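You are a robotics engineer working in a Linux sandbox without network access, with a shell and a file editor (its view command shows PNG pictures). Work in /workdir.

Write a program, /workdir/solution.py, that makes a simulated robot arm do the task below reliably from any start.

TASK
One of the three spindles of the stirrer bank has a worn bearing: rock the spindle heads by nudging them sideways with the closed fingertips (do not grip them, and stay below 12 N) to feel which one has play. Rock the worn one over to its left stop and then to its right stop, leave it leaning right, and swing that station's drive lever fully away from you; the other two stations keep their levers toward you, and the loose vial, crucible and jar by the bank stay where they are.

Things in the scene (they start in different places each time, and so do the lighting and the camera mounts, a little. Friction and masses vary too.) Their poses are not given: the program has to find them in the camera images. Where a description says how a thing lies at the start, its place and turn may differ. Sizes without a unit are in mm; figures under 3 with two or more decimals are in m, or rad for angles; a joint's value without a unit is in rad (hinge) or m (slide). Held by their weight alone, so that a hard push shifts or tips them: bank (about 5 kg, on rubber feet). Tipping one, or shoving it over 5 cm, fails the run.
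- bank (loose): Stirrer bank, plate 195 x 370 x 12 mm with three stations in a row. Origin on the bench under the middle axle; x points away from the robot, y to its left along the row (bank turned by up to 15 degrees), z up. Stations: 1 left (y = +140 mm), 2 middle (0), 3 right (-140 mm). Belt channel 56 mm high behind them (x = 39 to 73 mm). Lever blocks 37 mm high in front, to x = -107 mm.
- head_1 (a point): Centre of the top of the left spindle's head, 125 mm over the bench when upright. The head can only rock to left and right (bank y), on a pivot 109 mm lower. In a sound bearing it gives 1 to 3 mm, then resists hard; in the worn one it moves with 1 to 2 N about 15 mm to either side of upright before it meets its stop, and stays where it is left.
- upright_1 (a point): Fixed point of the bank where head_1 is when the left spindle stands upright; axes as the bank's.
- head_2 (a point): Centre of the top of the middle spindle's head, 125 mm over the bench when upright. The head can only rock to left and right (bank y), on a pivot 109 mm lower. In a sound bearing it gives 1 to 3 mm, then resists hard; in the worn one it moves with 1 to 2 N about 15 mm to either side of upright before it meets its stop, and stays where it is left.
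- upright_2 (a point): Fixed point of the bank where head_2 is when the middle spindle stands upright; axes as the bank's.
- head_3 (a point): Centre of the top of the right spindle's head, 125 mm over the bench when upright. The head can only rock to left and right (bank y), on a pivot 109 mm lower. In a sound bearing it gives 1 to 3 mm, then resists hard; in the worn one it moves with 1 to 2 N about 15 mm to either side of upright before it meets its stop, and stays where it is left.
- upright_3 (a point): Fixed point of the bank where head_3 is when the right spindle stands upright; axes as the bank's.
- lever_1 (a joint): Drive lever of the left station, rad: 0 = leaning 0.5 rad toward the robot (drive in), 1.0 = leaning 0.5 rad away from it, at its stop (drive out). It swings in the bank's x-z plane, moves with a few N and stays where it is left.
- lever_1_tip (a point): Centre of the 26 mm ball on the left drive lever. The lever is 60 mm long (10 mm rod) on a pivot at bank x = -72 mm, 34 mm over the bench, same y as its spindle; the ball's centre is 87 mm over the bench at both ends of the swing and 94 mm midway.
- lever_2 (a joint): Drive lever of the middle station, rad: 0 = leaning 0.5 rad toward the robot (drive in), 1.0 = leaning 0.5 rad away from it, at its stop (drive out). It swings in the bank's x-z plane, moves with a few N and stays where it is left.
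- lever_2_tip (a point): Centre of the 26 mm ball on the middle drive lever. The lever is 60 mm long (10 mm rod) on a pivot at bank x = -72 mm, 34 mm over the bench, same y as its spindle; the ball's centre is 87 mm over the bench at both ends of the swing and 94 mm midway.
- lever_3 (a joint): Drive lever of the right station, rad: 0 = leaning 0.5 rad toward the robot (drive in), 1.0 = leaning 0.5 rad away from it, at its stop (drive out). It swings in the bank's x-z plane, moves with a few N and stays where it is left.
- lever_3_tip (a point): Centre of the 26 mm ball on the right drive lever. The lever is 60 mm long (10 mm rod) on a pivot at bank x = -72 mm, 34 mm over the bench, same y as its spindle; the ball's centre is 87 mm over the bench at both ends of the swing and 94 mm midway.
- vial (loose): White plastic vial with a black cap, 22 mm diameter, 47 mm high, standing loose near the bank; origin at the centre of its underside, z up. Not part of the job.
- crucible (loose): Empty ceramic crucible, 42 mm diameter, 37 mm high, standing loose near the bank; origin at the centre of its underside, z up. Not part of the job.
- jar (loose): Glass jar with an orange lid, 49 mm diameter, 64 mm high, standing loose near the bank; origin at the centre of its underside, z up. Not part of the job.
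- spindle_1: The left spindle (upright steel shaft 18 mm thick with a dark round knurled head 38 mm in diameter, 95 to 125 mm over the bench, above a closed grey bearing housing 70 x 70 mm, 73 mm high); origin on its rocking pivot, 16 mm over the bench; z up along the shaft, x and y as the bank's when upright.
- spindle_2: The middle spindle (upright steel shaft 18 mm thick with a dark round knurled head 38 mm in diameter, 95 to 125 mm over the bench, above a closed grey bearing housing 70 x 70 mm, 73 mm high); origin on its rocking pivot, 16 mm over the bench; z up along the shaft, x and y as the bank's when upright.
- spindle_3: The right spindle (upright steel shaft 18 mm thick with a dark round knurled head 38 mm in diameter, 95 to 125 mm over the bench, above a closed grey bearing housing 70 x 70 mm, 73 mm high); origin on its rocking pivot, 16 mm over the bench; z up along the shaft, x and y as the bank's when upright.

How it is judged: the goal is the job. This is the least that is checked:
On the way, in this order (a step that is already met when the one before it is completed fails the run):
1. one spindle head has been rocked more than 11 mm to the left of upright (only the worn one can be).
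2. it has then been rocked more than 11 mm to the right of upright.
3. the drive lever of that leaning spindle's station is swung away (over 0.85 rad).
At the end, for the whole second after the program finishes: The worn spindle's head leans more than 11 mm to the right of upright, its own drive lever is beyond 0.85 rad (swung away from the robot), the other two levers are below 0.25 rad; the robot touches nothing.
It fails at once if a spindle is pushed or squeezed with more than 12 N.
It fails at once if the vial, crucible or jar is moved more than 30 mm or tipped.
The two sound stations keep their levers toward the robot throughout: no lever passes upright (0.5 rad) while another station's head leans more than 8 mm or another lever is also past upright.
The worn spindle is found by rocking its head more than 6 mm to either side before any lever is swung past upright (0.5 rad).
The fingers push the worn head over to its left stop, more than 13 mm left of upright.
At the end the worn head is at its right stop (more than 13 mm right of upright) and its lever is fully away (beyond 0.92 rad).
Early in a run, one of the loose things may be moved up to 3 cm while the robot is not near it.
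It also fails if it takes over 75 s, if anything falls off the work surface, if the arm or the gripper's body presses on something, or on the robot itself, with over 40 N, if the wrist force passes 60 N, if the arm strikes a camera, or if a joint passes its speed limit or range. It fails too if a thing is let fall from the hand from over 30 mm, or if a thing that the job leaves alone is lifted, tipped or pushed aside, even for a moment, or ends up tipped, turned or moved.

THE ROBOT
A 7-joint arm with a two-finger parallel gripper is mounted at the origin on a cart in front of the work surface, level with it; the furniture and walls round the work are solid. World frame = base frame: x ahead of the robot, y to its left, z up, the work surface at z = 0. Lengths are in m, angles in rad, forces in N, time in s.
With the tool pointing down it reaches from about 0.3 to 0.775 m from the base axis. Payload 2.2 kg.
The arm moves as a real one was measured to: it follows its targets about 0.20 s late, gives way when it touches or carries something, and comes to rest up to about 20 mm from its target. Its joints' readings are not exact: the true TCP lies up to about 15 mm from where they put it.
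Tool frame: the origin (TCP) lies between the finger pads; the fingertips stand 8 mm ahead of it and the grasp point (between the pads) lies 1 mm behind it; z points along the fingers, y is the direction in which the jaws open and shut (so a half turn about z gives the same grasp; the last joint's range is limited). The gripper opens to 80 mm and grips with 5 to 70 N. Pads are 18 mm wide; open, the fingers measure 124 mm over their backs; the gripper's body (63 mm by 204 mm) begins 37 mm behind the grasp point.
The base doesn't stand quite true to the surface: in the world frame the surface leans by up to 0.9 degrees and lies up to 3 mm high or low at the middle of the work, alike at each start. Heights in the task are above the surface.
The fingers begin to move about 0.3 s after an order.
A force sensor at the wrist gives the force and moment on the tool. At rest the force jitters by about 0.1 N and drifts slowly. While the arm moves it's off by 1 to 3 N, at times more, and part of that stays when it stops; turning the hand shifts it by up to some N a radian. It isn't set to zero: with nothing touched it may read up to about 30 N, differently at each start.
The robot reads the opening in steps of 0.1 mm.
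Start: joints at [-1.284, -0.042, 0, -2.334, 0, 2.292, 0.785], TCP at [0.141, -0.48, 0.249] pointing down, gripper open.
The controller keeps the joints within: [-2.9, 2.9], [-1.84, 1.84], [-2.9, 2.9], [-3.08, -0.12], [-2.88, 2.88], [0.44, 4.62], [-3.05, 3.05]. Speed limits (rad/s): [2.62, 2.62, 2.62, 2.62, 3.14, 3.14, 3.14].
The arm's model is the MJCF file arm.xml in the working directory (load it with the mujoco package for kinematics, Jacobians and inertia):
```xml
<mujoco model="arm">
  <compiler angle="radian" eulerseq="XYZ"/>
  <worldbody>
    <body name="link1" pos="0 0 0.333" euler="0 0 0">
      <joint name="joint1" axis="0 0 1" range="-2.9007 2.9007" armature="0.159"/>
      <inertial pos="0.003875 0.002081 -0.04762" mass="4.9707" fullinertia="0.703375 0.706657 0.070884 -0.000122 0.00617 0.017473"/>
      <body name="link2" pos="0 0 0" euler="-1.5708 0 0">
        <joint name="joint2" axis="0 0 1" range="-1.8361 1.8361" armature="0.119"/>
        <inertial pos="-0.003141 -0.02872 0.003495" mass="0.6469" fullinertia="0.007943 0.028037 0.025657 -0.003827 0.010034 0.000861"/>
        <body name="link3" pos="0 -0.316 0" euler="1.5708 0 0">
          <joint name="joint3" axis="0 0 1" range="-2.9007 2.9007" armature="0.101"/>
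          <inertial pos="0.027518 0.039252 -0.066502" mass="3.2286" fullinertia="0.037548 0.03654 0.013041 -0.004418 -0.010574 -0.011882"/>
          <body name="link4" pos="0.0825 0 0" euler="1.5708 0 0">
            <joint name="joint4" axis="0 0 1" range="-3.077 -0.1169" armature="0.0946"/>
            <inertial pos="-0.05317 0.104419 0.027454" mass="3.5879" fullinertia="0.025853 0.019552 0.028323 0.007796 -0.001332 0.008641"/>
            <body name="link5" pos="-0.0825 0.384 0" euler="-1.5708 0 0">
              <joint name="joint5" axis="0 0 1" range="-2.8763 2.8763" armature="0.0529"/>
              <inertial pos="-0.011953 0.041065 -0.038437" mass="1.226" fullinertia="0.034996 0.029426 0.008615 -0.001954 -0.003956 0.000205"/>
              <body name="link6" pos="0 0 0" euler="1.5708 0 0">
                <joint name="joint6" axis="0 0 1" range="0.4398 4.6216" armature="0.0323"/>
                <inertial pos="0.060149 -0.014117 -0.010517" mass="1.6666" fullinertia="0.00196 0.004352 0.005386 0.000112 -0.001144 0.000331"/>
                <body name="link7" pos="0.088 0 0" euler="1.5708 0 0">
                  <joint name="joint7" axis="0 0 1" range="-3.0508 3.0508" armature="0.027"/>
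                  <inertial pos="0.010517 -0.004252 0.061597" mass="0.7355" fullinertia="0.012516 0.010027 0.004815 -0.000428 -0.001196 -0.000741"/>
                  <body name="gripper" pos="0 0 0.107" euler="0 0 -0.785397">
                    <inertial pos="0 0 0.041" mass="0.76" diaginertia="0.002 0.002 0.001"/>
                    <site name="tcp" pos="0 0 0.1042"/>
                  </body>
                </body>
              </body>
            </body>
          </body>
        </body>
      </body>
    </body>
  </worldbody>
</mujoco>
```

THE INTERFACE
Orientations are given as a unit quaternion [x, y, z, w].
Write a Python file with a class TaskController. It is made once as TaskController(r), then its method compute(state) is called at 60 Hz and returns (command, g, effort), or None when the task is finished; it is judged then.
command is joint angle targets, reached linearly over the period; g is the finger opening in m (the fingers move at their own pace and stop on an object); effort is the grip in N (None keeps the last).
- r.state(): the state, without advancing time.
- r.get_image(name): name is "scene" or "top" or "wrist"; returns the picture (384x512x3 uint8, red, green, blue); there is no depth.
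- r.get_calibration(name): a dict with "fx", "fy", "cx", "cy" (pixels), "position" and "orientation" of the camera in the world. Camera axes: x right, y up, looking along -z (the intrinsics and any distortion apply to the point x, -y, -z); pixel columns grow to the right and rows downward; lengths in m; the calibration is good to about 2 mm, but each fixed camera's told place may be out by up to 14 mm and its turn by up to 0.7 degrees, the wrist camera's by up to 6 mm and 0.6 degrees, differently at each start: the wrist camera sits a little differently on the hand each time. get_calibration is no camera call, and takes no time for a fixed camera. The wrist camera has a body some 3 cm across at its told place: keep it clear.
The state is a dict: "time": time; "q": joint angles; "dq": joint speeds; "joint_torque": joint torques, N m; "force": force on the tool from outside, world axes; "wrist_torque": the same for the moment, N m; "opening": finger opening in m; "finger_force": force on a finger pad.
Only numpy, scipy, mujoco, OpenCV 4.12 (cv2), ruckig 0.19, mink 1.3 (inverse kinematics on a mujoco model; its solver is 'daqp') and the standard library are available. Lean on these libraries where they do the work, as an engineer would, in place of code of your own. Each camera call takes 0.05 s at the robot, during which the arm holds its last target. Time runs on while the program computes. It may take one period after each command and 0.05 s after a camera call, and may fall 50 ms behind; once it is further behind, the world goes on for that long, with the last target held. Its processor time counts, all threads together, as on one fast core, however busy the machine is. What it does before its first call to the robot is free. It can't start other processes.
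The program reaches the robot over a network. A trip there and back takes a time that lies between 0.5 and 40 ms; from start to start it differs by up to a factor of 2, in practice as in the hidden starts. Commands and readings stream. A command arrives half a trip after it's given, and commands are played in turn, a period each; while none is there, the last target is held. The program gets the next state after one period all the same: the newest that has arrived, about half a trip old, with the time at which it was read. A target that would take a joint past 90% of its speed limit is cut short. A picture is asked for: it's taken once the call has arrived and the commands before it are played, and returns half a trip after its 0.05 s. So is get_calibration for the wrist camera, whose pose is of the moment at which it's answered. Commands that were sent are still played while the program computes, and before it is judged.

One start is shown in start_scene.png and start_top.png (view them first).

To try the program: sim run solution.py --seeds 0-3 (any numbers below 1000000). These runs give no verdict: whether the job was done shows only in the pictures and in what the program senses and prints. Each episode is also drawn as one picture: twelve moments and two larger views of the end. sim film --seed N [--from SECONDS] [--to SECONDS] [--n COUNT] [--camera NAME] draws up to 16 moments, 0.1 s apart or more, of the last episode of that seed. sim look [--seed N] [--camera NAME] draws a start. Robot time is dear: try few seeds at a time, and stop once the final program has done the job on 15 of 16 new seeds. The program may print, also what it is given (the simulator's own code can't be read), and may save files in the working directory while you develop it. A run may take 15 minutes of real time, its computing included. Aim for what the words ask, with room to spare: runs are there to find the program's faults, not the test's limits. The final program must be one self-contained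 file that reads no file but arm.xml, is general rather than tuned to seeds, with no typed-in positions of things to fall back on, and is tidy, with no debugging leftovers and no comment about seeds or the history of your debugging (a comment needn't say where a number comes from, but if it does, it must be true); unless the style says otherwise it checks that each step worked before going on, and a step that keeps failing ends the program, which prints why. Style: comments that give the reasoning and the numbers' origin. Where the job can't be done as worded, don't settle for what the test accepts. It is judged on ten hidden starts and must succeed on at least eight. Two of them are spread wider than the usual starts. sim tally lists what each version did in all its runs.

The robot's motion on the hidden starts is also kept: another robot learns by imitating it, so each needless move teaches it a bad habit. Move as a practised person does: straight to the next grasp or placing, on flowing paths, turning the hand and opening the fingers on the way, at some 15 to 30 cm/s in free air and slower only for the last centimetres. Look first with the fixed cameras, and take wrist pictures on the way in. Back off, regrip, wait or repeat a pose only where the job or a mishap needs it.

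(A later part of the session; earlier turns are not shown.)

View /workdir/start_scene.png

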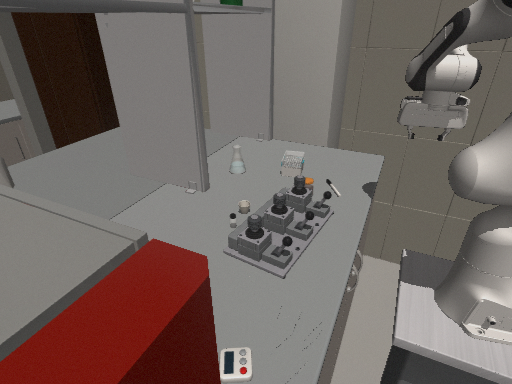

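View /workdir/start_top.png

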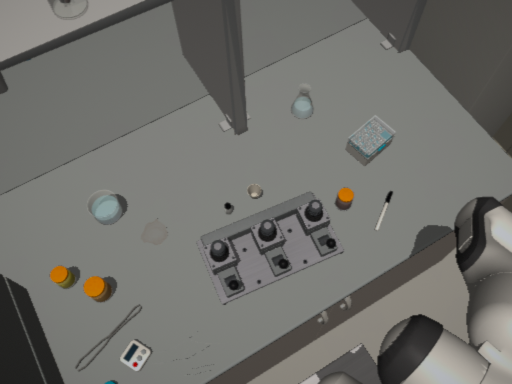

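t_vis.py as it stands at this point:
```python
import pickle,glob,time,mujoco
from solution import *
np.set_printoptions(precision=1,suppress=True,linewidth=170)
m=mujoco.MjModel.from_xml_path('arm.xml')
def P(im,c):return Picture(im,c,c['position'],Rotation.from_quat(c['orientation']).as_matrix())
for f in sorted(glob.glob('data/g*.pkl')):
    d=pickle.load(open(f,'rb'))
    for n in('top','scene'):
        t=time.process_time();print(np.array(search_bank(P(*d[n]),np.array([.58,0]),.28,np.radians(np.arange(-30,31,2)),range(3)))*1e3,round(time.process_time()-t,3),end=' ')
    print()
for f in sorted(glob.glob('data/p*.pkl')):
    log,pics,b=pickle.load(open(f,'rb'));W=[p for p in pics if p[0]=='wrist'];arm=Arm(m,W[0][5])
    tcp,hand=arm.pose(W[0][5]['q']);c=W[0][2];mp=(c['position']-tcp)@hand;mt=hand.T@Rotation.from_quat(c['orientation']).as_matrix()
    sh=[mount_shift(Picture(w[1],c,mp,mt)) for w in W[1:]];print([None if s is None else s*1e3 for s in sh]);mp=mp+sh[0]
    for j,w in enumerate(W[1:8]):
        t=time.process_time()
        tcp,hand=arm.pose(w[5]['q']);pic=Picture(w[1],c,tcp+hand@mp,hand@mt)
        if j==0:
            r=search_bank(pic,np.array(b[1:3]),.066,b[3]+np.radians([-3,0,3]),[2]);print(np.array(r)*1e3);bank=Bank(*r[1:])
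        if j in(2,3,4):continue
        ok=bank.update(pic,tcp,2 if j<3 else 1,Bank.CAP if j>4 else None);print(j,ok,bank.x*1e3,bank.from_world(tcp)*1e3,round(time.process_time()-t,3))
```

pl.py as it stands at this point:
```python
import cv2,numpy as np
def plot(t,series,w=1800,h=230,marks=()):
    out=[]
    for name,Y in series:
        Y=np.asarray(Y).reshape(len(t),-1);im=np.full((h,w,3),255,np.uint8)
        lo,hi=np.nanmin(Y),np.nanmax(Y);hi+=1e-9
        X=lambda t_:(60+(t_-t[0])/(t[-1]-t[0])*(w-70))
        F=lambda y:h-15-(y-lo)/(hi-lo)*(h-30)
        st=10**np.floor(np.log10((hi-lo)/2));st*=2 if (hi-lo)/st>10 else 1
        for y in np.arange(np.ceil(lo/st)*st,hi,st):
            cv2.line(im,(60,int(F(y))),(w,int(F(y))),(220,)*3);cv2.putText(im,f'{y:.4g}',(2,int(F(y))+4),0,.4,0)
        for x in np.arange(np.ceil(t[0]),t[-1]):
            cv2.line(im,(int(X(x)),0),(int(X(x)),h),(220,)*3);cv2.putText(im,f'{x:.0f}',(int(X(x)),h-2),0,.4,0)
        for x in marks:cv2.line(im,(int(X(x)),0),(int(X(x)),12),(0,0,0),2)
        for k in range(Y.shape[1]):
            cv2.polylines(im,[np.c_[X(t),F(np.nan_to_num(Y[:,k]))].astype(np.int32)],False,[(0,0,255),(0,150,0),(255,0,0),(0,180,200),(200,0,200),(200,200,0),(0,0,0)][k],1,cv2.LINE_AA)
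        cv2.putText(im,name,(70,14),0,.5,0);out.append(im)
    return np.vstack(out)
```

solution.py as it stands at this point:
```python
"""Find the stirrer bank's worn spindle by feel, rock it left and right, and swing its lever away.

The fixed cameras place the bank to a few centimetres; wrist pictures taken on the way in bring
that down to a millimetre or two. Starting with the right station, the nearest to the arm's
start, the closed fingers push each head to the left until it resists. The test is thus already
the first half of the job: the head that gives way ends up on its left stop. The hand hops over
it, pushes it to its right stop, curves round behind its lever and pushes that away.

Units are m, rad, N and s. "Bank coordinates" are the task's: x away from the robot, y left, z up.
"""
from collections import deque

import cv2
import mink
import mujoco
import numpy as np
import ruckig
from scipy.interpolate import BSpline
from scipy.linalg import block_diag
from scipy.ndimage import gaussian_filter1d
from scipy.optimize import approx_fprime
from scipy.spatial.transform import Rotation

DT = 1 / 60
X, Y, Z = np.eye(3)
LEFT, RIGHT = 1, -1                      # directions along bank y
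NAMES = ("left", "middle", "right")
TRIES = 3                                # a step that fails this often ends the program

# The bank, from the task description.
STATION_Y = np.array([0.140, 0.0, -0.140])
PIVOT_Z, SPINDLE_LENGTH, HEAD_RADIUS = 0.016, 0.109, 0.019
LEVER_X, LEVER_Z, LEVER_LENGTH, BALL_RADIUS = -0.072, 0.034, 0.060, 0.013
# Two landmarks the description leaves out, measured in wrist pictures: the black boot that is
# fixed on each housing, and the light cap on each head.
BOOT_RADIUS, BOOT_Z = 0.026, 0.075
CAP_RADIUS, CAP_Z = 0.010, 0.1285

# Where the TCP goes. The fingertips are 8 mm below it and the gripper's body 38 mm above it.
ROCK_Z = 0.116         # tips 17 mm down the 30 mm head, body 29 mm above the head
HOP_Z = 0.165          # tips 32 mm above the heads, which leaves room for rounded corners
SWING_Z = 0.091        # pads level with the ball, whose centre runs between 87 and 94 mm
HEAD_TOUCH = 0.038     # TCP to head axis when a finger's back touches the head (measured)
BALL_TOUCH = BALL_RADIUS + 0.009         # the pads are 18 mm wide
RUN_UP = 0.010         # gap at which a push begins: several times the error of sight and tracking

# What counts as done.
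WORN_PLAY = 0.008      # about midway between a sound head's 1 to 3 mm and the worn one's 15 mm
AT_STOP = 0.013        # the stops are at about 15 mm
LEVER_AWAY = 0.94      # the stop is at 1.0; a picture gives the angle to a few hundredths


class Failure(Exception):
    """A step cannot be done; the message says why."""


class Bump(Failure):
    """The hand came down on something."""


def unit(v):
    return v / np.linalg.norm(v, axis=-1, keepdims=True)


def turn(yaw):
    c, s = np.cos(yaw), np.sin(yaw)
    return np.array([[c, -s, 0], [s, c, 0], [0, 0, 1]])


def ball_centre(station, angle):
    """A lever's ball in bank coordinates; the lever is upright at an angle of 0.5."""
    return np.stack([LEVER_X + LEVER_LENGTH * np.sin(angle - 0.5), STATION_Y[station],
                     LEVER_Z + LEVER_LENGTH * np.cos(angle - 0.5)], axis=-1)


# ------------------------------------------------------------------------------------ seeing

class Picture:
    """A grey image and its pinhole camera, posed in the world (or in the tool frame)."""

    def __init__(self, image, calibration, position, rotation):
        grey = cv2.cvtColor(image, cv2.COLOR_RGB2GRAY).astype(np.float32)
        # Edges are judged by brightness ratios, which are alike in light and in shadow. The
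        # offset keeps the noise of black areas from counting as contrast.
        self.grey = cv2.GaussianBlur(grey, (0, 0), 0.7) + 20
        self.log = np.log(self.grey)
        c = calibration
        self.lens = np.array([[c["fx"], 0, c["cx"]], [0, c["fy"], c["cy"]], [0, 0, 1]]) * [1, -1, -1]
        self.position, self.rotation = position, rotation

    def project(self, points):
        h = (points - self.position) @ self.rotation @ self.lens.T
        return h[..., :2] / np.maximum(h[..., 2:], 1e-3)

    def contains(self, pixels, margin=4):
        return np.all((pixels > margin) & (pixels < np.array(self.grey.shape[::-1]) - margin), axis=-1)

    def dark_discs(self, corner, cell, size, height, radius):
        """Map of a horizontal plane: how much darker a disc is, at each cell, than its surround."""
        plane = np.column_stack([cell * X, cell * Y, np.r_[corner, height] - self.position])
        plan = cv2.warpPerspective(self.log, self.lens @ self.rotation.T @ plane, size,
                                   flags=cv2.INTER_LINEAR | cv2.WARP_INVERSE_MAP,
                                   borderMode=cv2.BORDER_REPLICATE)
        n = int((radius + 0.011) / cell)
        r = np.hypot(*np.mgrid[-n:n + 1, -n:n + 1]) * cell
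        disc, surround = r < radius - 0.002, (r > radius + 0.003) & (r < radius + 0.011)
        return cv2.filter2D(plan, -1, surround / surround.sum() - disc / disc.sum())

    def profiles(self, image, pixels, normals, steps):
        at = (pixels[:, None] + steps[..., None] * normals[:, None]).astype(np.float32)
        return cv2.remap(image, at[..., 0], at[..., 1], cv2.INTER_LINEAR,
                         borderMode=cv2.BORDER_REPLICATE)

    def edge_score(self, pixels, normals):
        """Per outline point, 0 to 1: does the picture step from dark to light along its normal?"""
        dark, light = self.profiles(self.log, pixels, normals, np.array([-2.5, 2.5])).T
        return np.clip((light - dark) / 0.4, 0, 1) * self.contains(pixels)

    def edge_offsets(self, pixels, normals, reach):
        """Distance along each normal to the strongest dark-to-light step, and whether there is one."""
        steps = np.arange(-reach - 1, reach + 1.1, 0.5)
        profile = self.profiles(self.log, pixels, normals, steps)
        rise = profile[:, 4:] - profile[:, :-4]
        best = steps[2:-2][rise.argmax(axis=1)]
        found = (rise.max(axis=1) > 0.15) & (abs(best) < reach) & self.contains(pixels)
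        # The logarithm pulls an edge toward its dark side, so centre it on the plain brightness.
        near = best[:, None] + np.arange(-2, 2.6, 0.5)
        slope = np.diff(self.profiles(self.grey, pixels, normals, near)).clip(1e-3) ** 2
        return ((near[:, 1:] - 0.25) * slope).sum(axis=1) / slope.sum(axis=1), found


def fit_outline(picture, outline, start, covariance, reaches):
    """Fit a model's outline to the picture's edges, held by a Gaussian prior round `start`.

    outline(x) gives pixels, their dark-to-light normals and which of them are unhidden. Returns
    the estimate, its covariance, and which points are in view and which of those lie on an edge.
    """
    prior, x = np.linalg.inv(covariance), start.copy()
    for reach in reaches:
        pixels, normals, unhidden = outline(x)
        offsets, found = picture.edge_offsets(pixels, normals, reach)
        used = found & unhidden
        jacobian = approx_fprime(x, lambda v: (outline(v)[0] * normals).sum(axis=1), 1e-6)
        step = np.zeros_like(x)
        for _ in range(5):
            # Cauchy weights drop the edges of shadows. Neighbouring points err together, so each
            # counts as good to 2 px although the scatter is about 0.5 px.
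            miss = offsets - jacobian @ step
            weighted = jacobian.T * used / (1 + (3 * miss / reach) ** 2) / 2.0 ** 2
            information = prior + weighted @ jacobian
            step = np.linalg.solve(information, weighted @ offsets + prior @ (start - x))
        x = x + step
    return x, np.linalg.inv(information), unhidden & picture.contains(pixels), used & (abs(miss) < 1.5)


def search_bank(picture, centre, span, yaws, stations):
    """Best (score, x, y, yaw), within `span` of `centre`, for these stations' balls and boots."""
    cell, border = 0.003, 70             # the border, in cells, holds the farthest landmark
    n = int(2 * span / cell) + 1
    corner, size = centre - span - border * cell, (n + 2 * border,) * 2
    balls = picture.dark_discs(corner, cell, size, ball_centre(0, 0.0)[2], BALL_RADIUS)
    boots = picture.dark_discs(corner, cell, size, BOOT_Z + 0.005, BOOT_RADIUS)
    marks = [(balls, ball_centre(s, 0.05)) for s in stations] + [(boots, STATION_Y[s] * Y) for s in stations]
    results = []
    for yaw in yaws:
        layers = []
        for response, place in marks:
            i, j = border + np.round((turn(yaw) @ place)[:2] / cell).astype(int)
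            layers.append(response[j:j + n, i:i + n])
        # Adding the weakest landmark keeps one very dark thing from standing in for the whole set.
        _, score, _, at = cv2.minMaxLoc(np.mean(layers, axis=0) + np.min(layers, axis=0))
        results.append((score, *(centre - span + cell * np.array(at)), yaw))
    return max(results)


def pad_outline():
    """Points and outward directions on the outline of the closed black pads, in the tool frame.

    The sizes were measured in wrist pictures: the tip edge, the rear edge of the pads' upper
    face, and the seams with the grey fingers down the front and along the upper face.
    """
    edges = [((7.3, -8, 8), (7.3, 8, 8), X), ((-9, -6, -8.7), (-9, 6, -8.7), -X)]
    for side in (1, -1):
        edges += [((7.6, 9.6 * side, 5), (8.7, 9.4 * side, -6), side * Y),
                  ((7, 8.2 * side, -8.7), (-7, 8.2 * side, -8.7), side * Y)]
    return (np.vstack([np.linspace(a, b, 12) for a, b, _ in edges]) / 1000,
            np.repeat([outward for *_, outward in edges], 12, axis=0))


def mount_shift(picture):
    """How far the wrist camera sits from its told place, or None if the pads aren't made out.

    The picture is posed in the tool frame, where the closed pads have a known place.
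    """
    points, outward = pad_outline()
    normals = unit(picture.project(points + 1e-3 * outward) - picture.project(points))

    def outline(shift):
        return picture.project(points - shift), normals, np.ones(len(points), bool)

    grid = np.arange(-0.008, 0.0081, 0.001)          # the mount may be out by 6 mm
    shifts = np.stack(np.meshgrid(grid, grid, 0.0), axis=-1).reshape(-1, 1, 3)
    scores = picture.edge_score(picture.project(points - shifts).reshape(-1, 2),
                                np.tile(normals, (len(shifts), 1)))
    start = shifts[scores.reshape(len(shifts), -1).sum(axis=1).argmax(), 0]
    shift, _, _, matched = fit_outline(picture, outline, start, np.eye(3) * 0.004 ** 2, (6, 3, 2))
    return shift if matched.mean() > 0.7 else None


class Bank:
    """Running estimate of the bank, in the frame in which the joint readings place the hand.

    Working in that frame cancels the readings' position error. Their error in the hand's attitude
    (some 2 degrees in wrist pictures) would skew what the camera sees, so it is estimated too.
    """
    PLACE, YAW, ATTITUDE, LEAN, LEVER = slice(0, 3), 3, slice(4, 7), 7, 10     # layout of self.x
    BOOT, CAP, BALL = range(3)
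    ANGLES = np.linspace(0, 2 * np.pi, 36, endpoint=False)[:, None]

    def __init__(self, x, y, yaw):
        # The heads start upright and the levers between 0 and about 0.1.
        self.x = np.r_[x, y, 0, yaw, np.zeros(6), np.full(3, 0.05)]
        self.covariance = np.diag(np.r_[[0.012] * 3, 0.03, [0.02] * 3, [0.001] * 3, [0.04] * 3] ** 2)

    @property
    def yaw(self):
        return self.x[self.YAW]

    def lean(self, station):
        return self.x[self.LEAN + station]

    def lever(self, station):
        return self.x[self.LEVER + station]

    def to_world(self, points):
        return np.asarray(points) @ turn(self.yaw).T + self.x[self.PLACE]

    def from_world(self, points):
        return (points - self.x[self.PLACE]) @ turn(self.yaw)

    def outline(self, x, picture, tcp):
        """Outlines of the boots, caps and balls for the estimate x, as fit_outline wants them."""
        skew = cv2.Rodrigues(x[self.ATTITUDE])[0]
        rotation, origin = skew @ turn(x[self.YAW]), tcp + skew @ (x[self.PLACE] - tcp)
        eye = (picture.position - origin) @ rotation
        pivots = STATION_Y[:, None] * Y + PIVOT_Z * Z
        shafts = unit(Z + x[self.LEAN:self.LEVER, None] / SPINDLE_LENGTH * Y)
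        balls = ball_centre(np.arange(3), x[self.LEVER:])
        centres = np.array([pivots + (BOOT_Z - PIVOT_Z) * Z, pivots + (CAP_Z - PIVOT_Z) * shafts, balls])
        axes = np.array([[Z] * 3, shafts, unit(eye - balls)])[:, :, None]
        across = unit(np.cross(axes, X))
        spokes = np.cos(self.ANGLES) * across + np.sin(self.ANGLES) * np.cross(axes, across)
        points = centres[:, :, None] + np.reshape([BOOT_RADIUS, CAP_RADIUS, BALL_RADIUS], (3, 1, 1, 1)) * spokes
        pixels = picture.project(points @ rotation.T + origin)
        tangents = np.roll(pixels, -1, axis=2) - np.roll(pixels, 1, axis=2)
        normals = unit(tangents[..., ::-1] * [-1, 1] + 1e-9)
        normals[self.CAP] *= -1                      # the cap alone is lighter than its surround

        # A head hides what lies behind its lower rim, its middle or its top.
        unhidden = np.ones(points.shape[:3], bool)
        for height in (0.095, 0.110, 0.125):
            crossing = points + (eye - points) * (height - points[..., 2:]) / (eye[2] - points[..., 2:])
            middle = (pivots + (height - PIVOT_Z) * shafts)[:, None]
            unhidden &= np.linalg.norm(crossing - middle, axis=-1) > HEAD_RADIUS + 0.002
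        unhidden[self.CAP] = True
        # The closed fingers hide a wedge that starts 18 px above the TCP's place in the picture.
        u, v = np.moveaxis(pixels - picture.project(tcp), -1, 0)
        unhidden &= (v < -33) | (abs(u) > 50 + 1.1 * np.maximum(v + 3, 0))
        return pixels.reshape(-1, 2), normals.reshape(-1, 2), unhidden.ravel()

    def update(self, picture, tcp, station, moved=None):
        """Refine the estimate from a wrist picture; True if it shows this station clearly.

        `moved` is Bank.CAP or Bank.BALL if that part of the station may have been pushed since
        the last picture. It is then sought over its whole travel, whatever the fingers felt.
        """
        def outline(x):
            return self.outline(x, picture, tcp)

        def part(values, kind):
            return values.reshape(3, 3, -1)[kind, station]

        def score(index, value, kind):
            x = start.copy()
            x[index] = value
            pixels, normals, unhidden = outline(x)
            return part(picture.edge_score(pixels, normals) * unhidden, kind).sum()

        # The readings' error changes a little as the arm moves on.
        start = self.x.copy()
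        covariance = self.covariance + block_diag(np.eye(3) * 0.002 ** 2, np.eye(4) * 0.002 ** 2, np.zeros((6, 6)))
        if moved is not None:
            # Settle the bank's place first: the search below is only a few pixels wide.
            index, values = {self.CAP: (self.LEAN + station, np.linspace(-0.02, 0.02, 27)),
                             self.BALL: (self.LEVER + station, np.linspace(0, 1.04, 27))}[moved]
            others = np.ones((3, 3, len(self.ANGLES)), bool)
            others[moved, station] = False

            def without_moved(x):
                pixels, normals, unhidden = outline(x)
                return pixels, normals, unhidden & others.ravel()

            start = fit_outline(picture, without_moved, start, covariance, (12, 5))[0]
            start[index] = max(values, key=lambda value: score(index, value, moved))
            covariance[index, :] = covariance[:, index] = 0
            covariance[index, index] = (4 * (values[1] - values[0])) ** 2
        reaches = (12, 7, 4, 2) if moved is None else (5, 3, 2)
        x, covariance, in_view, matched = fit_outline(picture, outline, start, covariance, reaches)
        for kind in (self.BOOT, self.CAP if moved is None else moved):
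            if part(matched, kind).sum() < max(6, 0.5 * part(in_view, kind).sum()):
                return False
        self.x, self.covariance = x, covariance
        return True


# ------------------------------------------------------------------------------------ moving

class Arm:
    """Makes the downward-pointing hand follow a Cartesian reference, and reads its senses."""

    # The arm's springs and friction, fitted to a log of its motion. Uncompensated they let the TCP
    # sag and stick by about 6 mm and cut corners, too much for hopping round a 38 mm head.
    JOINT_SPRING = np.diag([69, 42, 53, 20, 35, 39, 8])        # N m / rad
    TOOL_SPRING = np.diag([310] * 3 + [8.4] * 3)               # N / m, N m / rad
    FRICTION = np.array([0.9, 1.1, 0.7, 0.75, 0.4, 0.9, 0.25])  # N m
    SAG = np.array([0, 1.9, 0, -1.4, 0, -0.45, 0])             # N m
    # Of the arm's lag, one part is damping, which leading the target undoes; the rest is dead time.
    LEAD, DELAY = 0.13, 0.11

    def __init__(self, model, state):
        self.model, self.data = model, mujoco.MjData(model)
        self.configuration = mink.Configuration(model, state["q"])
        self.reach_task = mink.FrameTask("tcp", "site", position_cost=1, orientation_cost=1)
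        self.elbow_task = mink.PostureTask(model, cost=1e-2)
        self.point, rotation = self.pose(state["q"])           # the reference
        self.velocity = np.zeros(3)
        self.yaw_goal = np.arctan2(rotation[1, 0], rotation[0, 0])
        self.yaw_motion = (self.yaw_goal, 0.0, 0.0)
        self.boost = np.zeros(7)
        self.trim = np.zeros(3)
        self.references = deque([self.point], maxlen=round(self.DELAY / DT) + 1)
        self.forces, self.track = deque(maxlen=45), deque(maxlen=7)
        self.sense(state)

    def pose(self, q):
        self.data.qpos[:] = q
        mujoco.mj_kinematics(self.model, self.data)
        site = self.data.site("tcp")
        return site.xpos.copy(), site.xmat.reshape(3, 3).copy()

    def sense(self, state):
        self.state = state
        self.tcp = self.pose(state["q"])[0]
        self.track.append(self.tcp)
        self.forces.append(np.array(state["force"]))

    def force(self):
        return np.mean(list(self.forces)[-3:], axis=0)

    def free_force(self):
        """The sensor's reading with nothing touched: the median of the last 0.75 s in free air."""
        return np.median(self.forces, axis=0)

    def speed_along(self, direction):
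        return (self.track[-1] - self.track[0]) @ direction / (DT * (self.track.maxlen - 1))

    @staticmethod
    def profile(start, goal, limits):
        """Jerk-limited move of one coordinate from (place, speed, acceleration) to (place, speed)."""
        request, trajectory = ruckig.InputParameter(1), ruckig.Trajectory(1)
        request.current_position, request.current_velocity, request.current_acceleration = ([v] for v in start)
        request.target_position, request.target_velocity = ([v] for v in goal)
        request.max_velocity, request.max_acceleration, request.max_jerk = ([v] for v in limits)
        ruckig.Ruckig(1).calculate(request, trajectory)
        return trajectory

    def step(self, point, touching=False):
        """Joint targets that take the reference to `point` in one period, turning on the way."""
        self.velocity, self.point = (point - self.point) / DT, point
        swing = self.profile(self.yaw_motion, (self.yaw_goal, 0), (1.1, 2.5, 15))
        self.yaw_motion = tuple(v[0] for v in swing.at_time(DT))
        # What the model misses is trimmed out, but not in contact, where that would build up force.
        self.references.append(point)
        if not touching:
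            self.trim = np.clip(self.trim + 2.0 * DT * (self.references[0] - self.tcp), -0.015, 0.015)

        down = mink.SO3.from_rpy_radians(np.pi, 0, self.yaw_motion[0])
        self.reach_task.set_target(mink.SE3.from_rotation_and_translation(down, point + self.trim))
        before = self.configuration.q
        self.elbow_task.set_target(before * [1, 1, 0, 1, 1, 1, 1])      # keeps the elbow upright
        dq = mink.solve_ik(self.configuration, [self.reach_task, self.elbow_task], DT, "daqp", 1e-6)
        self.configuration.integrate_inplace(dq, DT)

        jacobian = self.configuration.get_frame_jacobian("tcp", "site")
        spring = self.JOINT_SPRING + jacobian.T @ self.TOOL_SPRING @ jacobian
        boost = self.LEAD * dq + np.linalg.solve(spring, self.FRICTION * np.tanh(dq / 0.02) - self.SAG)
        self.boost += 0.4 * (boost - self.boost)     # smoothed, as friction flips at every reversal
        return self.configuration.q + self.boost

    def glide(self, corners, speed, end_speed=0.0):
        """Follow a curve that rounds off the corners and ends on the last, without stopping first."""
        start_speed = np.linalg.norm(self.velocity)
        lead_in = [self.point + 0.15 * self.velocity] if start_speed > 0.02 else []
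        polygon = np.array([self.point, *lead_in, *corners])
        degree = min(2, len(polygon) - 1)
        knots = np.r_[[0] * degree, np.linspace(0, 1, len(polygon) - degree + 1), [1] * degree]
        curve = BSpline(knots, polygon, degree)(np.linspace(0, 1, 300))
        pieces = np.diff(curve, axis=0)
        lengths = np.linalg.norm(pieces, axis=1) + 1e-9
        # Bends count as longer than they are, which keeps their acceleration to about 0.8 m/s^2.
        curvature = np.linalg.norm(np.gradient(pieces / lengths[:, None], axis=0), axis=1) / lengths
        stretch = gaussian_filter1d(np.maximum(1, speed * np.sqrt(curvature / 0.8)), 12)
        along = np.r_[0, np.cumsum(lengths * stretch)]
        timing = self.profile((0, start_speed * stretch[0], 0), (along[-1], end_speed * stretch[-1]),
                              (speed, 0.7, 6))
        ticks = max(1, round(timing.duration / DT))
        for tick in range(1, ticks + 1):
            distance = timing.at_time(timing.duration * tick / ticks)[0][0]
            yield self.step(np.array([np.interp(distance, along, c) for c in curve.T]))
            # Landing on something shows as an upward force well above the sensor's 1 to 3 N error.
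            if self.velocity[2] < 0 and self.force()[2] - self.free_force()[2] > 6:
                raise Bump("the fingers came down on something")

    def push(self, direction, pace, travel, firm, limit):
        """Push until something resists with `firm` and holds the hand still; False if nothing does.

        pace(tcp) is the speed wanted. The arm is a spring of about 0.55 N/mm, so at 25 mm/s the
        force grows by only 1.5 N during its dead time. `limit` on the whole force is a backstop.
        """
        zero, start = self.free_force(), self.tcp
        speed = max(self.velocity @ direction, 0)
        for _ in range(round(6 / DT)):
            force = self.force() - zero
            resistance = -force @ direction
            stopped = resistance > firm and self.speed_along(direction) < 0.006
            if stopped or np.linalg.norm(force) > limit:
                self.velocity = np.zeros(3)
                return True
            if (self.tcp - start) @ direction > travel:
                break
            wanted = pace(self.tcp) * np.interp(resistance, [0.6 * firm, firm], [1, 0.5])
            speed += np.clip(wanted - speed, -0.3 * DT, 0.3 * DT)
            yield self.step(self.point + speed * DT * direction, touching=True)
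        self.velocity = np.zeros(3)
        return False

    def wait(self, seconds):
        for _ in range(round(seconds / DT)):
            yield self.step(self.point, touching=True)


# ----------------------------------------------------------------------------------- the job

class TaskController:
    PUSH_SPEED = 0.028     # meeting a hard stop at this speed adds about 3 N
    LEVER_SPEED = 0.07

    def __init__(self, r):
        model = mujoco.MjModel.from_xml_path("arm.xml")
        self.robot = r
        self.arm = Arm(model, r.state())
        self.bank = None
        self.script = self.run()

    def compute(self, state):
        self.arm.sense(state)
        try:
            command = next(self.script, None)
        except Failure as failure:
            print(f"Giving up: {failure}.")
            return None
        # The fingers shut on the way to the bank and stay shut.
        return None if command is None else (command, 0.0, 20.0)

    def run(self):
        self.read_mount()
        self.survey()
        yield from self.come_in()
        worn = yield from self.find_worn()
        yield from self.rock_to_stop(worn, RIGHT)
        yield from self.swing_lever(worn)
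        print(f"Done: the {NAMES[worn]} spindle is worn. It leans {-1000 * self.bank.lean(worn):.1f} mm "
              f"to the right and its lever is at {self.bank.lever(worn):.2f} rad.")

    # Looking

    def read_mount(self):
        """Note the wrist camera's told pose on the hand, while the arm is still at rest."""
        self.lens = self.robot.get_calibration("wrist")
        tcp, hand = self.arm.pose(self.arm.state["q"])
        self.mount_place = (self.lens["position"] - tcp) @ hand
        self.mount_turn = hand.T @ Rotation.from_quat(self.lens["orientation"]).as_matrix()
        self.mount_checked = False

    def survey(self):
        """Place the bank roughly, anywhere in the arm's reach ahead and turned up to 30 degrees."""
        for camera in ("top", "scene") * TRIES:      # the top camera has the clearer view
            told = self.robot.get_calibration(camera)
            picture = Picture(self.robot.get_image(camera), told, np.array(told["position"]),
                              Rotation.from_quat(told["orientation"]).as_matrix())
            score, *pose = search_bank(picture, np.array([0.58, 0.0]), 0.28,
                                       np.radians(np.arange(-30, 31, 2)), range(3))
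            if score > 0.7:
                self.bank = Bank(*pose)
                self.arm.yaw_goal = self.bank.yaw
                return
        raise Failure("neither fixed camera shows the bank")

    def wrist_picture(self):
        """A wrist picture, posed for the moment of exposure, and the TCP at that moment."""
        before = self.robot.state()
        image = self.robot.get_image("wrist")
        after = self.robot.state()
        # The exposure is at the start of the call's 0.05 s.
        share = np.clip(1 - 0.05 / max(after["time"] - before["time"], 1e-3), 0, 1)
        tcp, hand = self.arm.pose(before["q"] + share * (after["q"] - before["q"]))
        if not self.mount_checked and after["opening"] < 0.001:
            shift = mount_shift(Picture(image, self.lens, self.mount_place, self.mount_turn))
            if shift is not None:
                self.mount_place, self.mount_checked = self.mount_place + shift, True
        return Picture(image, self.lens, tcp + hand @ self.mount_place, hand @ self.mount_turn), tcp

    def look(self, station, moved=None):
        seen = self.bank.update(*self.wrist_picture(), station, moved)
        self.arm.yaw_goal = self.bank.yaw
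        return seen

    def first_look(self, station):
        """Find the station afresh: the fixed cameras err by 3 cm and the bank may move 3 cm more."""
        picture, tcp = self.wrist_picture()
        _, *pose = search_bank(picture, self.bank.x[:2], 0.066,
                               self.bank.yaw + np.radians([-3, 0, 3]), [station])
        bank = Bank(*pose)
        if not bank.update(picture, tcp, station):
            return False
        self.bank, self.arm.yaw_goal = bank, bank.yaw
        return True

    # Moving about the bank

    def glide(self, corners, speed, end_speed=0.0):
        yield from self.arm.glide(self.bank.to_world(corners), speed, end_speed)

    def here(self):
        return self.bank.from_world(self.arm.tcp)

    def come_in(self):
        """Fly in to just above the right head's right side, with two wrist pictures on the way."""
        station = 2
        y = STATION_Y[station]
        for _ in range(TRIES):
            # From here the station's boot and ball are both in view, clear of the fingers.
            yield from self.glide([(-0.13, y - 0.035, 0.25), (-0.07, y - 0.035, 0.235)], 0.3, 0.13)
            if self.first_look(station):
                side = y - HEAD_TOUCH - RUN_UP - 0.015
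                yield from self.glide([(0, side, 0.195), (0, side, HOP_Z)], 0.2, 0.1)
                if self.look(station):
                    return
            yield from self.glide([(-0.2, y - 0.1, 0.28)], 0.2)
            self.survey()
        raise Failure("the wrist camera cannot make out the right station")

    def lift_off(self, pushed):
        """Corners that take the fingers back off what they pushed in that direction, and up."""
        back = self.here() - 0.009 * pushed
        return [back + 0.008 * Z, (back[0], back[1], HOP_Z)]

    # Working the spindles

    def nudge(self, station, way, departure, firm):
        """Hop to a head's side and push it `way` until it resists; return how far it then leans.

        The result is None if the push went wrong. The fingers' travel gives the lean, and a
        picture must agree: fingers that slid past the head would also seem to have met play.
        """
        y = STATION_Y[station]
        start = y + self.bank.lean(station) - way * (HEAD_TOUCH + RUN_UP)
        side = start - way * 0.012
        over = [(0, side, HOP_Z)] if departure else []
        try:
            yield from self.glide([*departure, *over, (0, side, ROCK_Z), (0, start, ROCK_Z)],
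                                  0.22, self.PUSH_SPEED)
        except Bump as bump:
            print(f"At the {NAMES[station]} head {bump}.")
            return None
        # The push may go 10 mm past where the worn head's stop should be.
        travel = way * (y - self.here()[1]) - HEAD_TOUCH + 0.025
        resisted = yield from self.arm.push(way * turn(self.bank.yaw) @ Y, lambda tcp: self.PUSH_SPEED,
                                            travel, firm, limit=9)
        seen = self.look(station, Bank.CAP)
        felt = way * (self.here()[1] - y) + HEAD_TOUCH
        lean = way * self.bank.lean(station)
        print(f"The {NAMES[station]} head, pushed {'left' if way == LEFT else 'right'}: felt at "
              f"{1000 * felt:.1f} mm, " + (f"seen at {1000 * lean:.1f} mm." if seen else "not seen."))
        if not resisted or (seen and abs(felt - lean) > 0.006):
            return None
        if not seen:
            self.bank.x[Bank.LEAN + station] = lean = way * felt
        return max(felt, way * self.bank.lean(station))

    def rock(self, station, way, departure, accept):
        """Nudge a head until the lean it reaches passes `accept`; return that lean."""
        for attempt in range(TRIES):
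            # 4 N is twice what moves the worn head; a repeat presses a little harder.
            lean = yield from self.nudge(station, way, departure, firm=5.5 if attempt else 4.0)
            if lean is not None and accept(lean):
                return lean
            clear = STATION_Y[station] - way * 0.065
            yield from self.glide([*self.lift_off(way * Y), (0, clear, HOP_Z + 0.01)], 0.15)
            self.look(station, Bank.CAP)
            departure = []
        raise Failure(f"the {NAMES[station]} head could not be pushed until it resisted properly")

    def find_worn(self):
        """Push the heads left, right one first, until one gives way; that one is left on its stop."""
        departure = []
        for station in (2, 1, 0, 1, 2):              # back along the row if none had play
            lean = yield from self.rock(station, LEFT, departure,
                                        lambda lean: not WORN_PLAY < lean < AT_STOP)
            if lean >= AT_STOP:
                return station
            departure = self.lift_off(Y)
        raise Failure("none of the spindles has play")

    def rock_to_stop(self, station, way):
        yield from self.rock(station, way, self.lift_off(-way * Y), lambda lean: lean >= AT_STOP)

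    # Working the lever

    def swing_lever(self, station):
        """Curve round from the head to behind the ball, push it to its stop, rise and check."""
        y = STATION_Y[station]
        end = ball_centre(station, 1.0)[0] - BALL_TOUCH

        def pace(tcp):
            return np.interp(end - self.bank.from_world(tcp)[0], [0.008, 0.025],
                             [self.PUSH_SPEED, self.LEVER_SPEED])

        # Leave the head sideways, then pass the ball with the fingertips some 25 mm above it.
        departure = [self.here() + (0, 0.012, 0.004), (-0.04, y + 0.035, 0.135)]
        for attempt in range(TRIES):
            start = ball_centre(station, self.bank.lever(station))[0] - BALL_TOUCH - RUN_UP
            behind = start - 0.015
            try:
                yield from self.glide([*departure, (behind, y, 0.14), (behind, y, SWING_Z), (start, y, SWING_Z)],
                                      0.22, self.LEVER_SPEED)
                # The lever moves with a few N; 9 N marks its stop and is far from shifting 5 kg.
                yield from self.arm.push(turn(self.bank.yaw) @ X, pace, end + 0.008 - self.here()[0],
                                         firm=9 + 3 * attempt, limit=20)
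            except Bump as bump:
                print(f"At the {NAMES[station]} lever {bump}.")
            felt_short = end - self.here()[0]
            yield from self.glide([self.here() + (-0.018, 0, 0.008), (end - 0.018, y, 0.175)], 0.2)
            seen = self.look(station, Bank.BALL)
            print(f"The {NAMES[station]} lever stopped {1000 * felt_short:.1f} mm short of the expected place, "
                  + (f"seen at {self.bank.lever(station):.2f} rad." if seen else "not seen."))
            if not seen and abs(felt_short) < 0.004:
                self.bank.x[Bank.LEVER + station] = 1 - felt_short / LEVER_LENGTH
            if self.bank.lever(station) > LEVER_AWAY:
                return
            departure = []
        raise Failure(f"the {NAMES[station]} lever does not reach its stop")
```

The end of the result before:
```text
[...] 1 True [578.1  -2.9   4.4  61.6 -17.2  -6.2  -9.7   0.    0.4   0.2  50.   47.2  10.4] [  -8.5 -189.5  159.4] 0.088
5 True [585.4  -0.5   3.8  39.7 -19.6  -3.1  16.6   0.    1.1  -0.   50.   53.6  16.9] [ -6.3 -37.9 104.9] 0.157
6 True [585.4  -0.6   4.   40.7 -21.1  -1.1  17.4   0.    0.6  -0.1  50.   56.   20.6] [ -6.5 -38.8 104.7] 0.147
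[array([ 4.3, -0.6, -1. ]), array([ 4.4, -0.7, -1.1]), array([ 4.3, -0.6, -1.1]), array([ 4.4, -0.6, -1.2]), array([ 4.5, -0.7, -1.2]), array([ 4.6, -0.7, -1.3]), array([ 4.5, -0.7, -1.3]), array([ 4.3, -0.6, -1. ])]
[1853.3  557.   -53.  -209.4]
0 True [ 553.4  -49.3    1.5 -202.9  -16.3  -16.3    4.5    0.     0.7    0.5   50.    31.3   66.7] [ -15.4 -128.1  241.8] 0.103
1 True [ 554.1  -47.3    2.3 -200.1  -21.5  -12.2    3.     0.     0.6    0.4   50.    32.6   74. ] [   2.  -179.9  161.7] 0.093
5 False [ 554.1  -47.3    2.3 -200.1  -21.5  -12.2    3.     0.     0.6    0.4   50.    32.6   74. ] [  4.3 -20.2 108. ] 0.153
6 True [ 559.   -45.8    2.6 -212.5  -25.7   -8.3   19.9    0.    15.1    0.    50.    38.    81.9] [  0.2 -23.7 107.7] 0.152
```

```bash
cd /workdir; python - <<'E'
import re
s=open('solution.py').read()
s=s.replace('''        axes = np.array([[Z] * 3, shafts, unit(eye - balls)])[:, :, None]
        across = unit(np.cross(axes, X))
''','''        axes = np.array([[Z] * 3, shafts, unit(eye - balls)])[:, :, None]
        across = unit(axes[..., [0, 2, 1]] * [0, 1, -1])
''')
open('solution.py','w').write(s)
E
python -m cProfile -s tottime t_vis.py | grep -A16 tottime; OMP_NUM_THREADS=1 OPENBLAS_NUM_THREADS=1 python t_vis.py | tail -4
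```

```text
   ncalls  tottime  percall  cumtime  percall filename:lineno(function)
       36    0.239    0.007    0.239    0.007 {filter2D}
      648    0.227    0.000    0.566    0.001 solution.py:241(outline)
     7362    0.144    0.000    0.144    0.000 {method 'reduce' of 'numpy.ufunc' objects}
      606    0.103    0.000    0.103    0.000 {built-in method marshal.loads}
  110/108    0.097    0.001    0.102    0.001 {built-in method _imp.create_dynamic}
   110/91    0.084    0.001    0.153    0.002 {built-in method _imp.exec_dynamic}
       18    0.065    0.004    0.565    0.031 solution.py:156(search_bank)
     1584    0.054    0.000    0.054    0.000 solution.py:91(project)
       10    0.053    0.005    0.053    0.005 {built-in method _pickle.load}
       36    0.043    0.001    0.043    0.001 {warpPerspective}
      292    0.040    0.000    0.070    0.000 solution.py:109(profiles)
     4552    0.038    0.000    0.090    0.000 _linalg.py:2623(norm)
       46    0.036    0.001    0.078    0.002 solution.py:81(__init__)
     1296    0.033    0.000    0.043    0.000 numeric.py:1219(roll)
     5340    0.033    0.000    0.033    0.000 {built-in method numpy.asanyarray}
     3143    0.030    0.000    0.030    0.000 {built-in method posix.stat}
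0 True [ 553.4  -49.3    1.5 -202.9  -16.3  -16.3    4.5    0.     0.7    0.5   50.    31.3   66.7] [ -15.4 -128.1  241.8] 0.095
1 True [ 554.1  -47.3    2.3 -200.1  -21.5  -12.2    3.     0.     0.6    0.4   50.    32.6   74. ] [   2.  -179.9  161.7] 0.091
5 False [ 554.1  -47.3    2.3 -200.1  -21.5  -12.2    3.     0.     0.6    0.4   50.    32.6   74. ] [  4.3 -20.2 108. ] 0.143
6 True [ 559.   -45.8    2.6 -212.5  -25.7   -8.3   19.9    0.    15.1    0.    50.    38.    81.9] [  0.2 -23.7 107.7] 0.152
```

```bash
cd /workdir; python - <<'E'
s=open('solution.py').read()
def rep(a,b):
    global s
    assert s.count(a)==1,a
    s=s.replace(a,b)
rep('''    for reach in reaches:
        pixels, normals, unhidden = outline(x)
''','''    # The outline moves by a few pixels at most, so one linearisation serves all rounds.
    motion = approx_fprime(x, lambda v: outline(v)[0].ravel(), 1e-6).reshape(-1, 2, len(x))
    for reach in reaches:
        pixels, normals, unhidden = outline(x)
''')
rep('''approx_fprime(x, lambda v: (outline(v)[0] * normals).sum(axis=1), 1e-6)''','''np.einsum("pi,pij->pj", normals, motion)''')
rep('''        """Fly in to just above the right head's right side, with two wrist pictures on the way."""
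        station = 2
        y = STATION_Y[station]
''','''        """Fly in over the right station and, in passing, find it in a wrist picture."""
        station = 2
        y = STATION_Y[station]
''')
rep('''                side = y - HEAD_TOUCH - RUN_UP - 0.015
                yield from self.glide([(0, side, 0.195), (0, side, HOP_Z)], 0.2, 0.1)
                if self.look(station):
                    return
''','''                return
''')
rep('''        over = [(0, side, HOP_Z)] if departure else []
        try:
            yield from self.glide([*departure, *over, (0, side, ROCK_Z), (0, start, ROCK_Z)],
                                  0.22, self.PUSH_SPEED)
''','''        corners = [*departure, (0, side, HOP_Z)]
        try:
            if station != self.station:
                # A small error in the bank's turn adds up to millimetres from one station to the
                # next, so look at a new one in passing, while the tips are still above its head.
                yield from self.glide([*departure, (0, side - way * 0.008, HOP_Z), (0, side, LOOK_Z)], 0.22, 0.1)
                self.look(station)
                self.station, corners = station, []
            yield from self.glide([*corners, (0, side, ROCK_Z), (0, start, ROCK_Z)], 0.22, self.PUSH_SPEED)
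''')
rep('''SWING_Z = ''','''LOOK_Z = 0.145         # tips 12 mm above the heads
SWING_Z = ''')
rep('''        self.bank = None
''','''        self.bank = None
        self.station = None                          # the one the hand is working at
''')
open('solution.py','w').write(s)
E
python t_vis.py | tail -11
cat > t_mot.py <<'E'
import sys,numpy as np,mujoco,cv2
import solution as S, armsim
from pl import plot
from collections import deque
def run(bx,by,yaw,worn,tag):
    q0=np.array([-1.284,-.0366,0,-2.3376,0,2.292,.785]);a=armsim.Arm(np.load('P.npy'),q0);mujoco.mj_forward(a.m,a.d)
    Rb=S.turn(yaw);o=np.array([bx,by,0]);W=dict(t=0,F=np.zeros(3));lean=np.zeros(3);lev=np.zeros(3);buf=deque([q0]*26,maxlen=26);L=[];last=[q0]
    class R:
        def state(s):return dict(time=W['t'],q=a.d.qpos.copy(),force=W['F'].copy(),opening=0)
    def adv(c):
        for k in range(5):
            buf.append(last[0]+(c-last[0])*(k+1)/5);p=(a.d.site_xpos[0]-o)@Rb;F=np.zeros(3)
            for i,y in enumerate(S.STATION_Y):
                d=p[1]-y-lean[i];pen=.034+.26*(.125-p[2]+.008)-abs(d)
                if p[2]<.135 and abs(p[0])<.025 and pen>0:
                    f=pen*8000;F[1]+=np.sign(d)*f
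                    if f>1.5:m=.015 if i==worn else .002;lean[i]=np.clip(lean[i]-np.sign(d)*(f-1.5)/8000,-m,m)
                b=S.ball_centre(i,lev[i]);pen=p[0]+.022-b[0]
                if p[2]<.107 and abs(p[1]-y)<.028 and 0<pen<.044:
                    f=pen*8000;F[0]-=f
                    if f>4:lev[i]=min(1,lev[i]+(f-4)/8000/.06)
            W['F']=Rb@F;a.step(buf[0],W['F']);W['t']+=1/300
        last[0]=c;L.append(np.r_[W['t'],p,(T.arm.point-o)@Rb,F,c,lean,lev])
    class C(S.TaskController):
        def read_mount(s):pass
        def survey(s):s.bank=S.Bank(bx+.02,by-.02,yaw);s.arm.yaw_goal=yaw
        def first_look(s,st):s.bank=S.Bank(bx,by,yaw);return s.look(st)
        def look(s,st,moved=None):
            s.bank.x[7:10]=lean;s.bank.x[10:]=lev
            for _ in range(4):adv(last[0])
            return True
    r=R();T=C(r)
    while (c:=T.compute(r.state())) is not None:adv(c[0])
    L=np.array(L);t=L[:,0];p=L[:,1:4];ref=np.array([np.interp(t-.11,t,x) for x in L[:,4:7].T]).T
    im=plot(t,[('err',(p-ref)*1e3),('speed',np.c_[np.linalg.norm(np.gradient(p,t,axis=0),axis=1),np.linalg.norm(np.gradient(ref,t,axis=0),axis=1)]),('F',L[:,7:10]),('dcmd',np.gradient(L[:,10:17],t,axis=0))],h=180)
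    cv2.imwrite(f'pl{tag}.png',np.vstack([im,paths(p,ref,worn)]))
def paths(p,ref,worn):
    v=np.full((500,1800,3),255,np.uint8);A=lambda y,z:np.int32(np.c_[650-2600*np.atleast_1d(y),650-2600*np.atleast_1d(z)]);B=lambda x,z:np.int32(np.c_[1700+2600*np.atleast_1d(x),650-2600*np.atleast_1d(z)])
    for y in S.STATION_Y:cv2.polylines(v,[A(y+np.array([-.042,-.034,.034,.042]),[.103,.136,.136,.103])],False,(150,)*3)
    cv2.circle(v,B(-.1,.095)[0].tolist(),int(.022*2600),(150,)*3)
    for P,c in((ref,(0,0,255)),(p,(255,0,0))):
        cv2.polylines(v,[A(P[:,1],P[:,2]),B(P[len(P)//2:,0],P[len(P)//2:,2])],False,c,1,cv2.LINE_AA)
    return v
if __name__=='__main__':
    run(.58,0,.1,0,0);run(.69,-.06,-.25,2,1)
E
python t_mot.py
```

View /workdir/pl0.png

```text
[1369.3  575.    -5.    87.3]
0 True [578.2  -3.1   3.5  62.2 -15.7  -8.2 -12.3   0.    0.4   0.2  50.   43.6  15.1] [ -26.  -139.4  239.8] 0.043
1 True [578.   -2.9   4.4  61.7 -17.4  -6.1  -9.8   0.    0.4   0.2  50.   47.8   8.8] [  -8.5 -189.5  159.4] 0.033
5 True [585.4  -0.5   3.8  39.8 -19.6  -3.2  16.3   0.    1.1  -0.   50.   53.9  14.6] [ -6.3 -37.9 104.8] 0.08
6 True [585.4  -0.7   4.1  40.8 -20.4  -1.5  17.2   0.    0.6  -0.1  50.   56.   17.2] [ -6.5 -38.8 104.6] 0.077
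[array([ 4.3, -0.6, -1. ]), array([ 4.4, -0.7, -1.1]), array([ 4.3, -0.6, -1.1]), array([ 4.4, -0.6, -1.2]), array([ 4.5, -0.7, -1.2]), array([ 4.6, -0.7, -1.3]), array([ 4.5, -0.7, -1.3]), array([ 4.3, -0.6, -1. ])]
[1853.4  557.   -53.  -209.4]
0 True [ 553.5  -49.3    1.6 -202.9  -16.2  -15.9    4.5    0.     0.7    0.5   50.    30.9   67.6] [ -15.5 -128.1  241.8] 0.042
1 True [ 554.1  -47.2    2.3 -199.9  -21.6  -11.9    2.7    0.     0.5    0.4   50.    31.8   74.8] [   2.  -179.9  161.7] 0.041
5 True [ 559.   -45.5    3.4 -212.5  -22.9  -11.5   20.2    0.    16.     0.2   50.    37.1   76.2] [  0.2 -22.9 106.8] 0.076
6 False [ 559.   -45.5    3.4 -212.5  -22.9  -11.5   20.2    0.    16.     0.2   50.    37.1   76.2] [  0.3 -24.  106.8] 0.086
The right head, pushed left: felt at 4.0 mm, seen at 2.0 mm.
The middle head, pushed left: felt at 2.3 mm, seen at 2.0 mm.
The left head, pushed left: felt at 15.1 mm, seen at 15.0 mm.
The left head, pushed right: felt at 14.3 mm, seen at 15.0 mm.
The left lever stopped -1.1 mm short of the expected place, seen at 1.00 rad.
Done: the left spindle is worn. It leans 15.0 mm to the right and its lever is at 1.00 rad.
The right head, pushed left: felt at 16.3 mm, seen at 15.0 mm.
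The right head, pushed right: felt at 14.5 mm, seen at 15.0 mm.
The right lever stopped -1.2 mm short of the expected place, seen at 1.00 rad.
Done: the right spindle is worn. It leans 15.0 mm to the right and its lever is at 1.00 rad.
```

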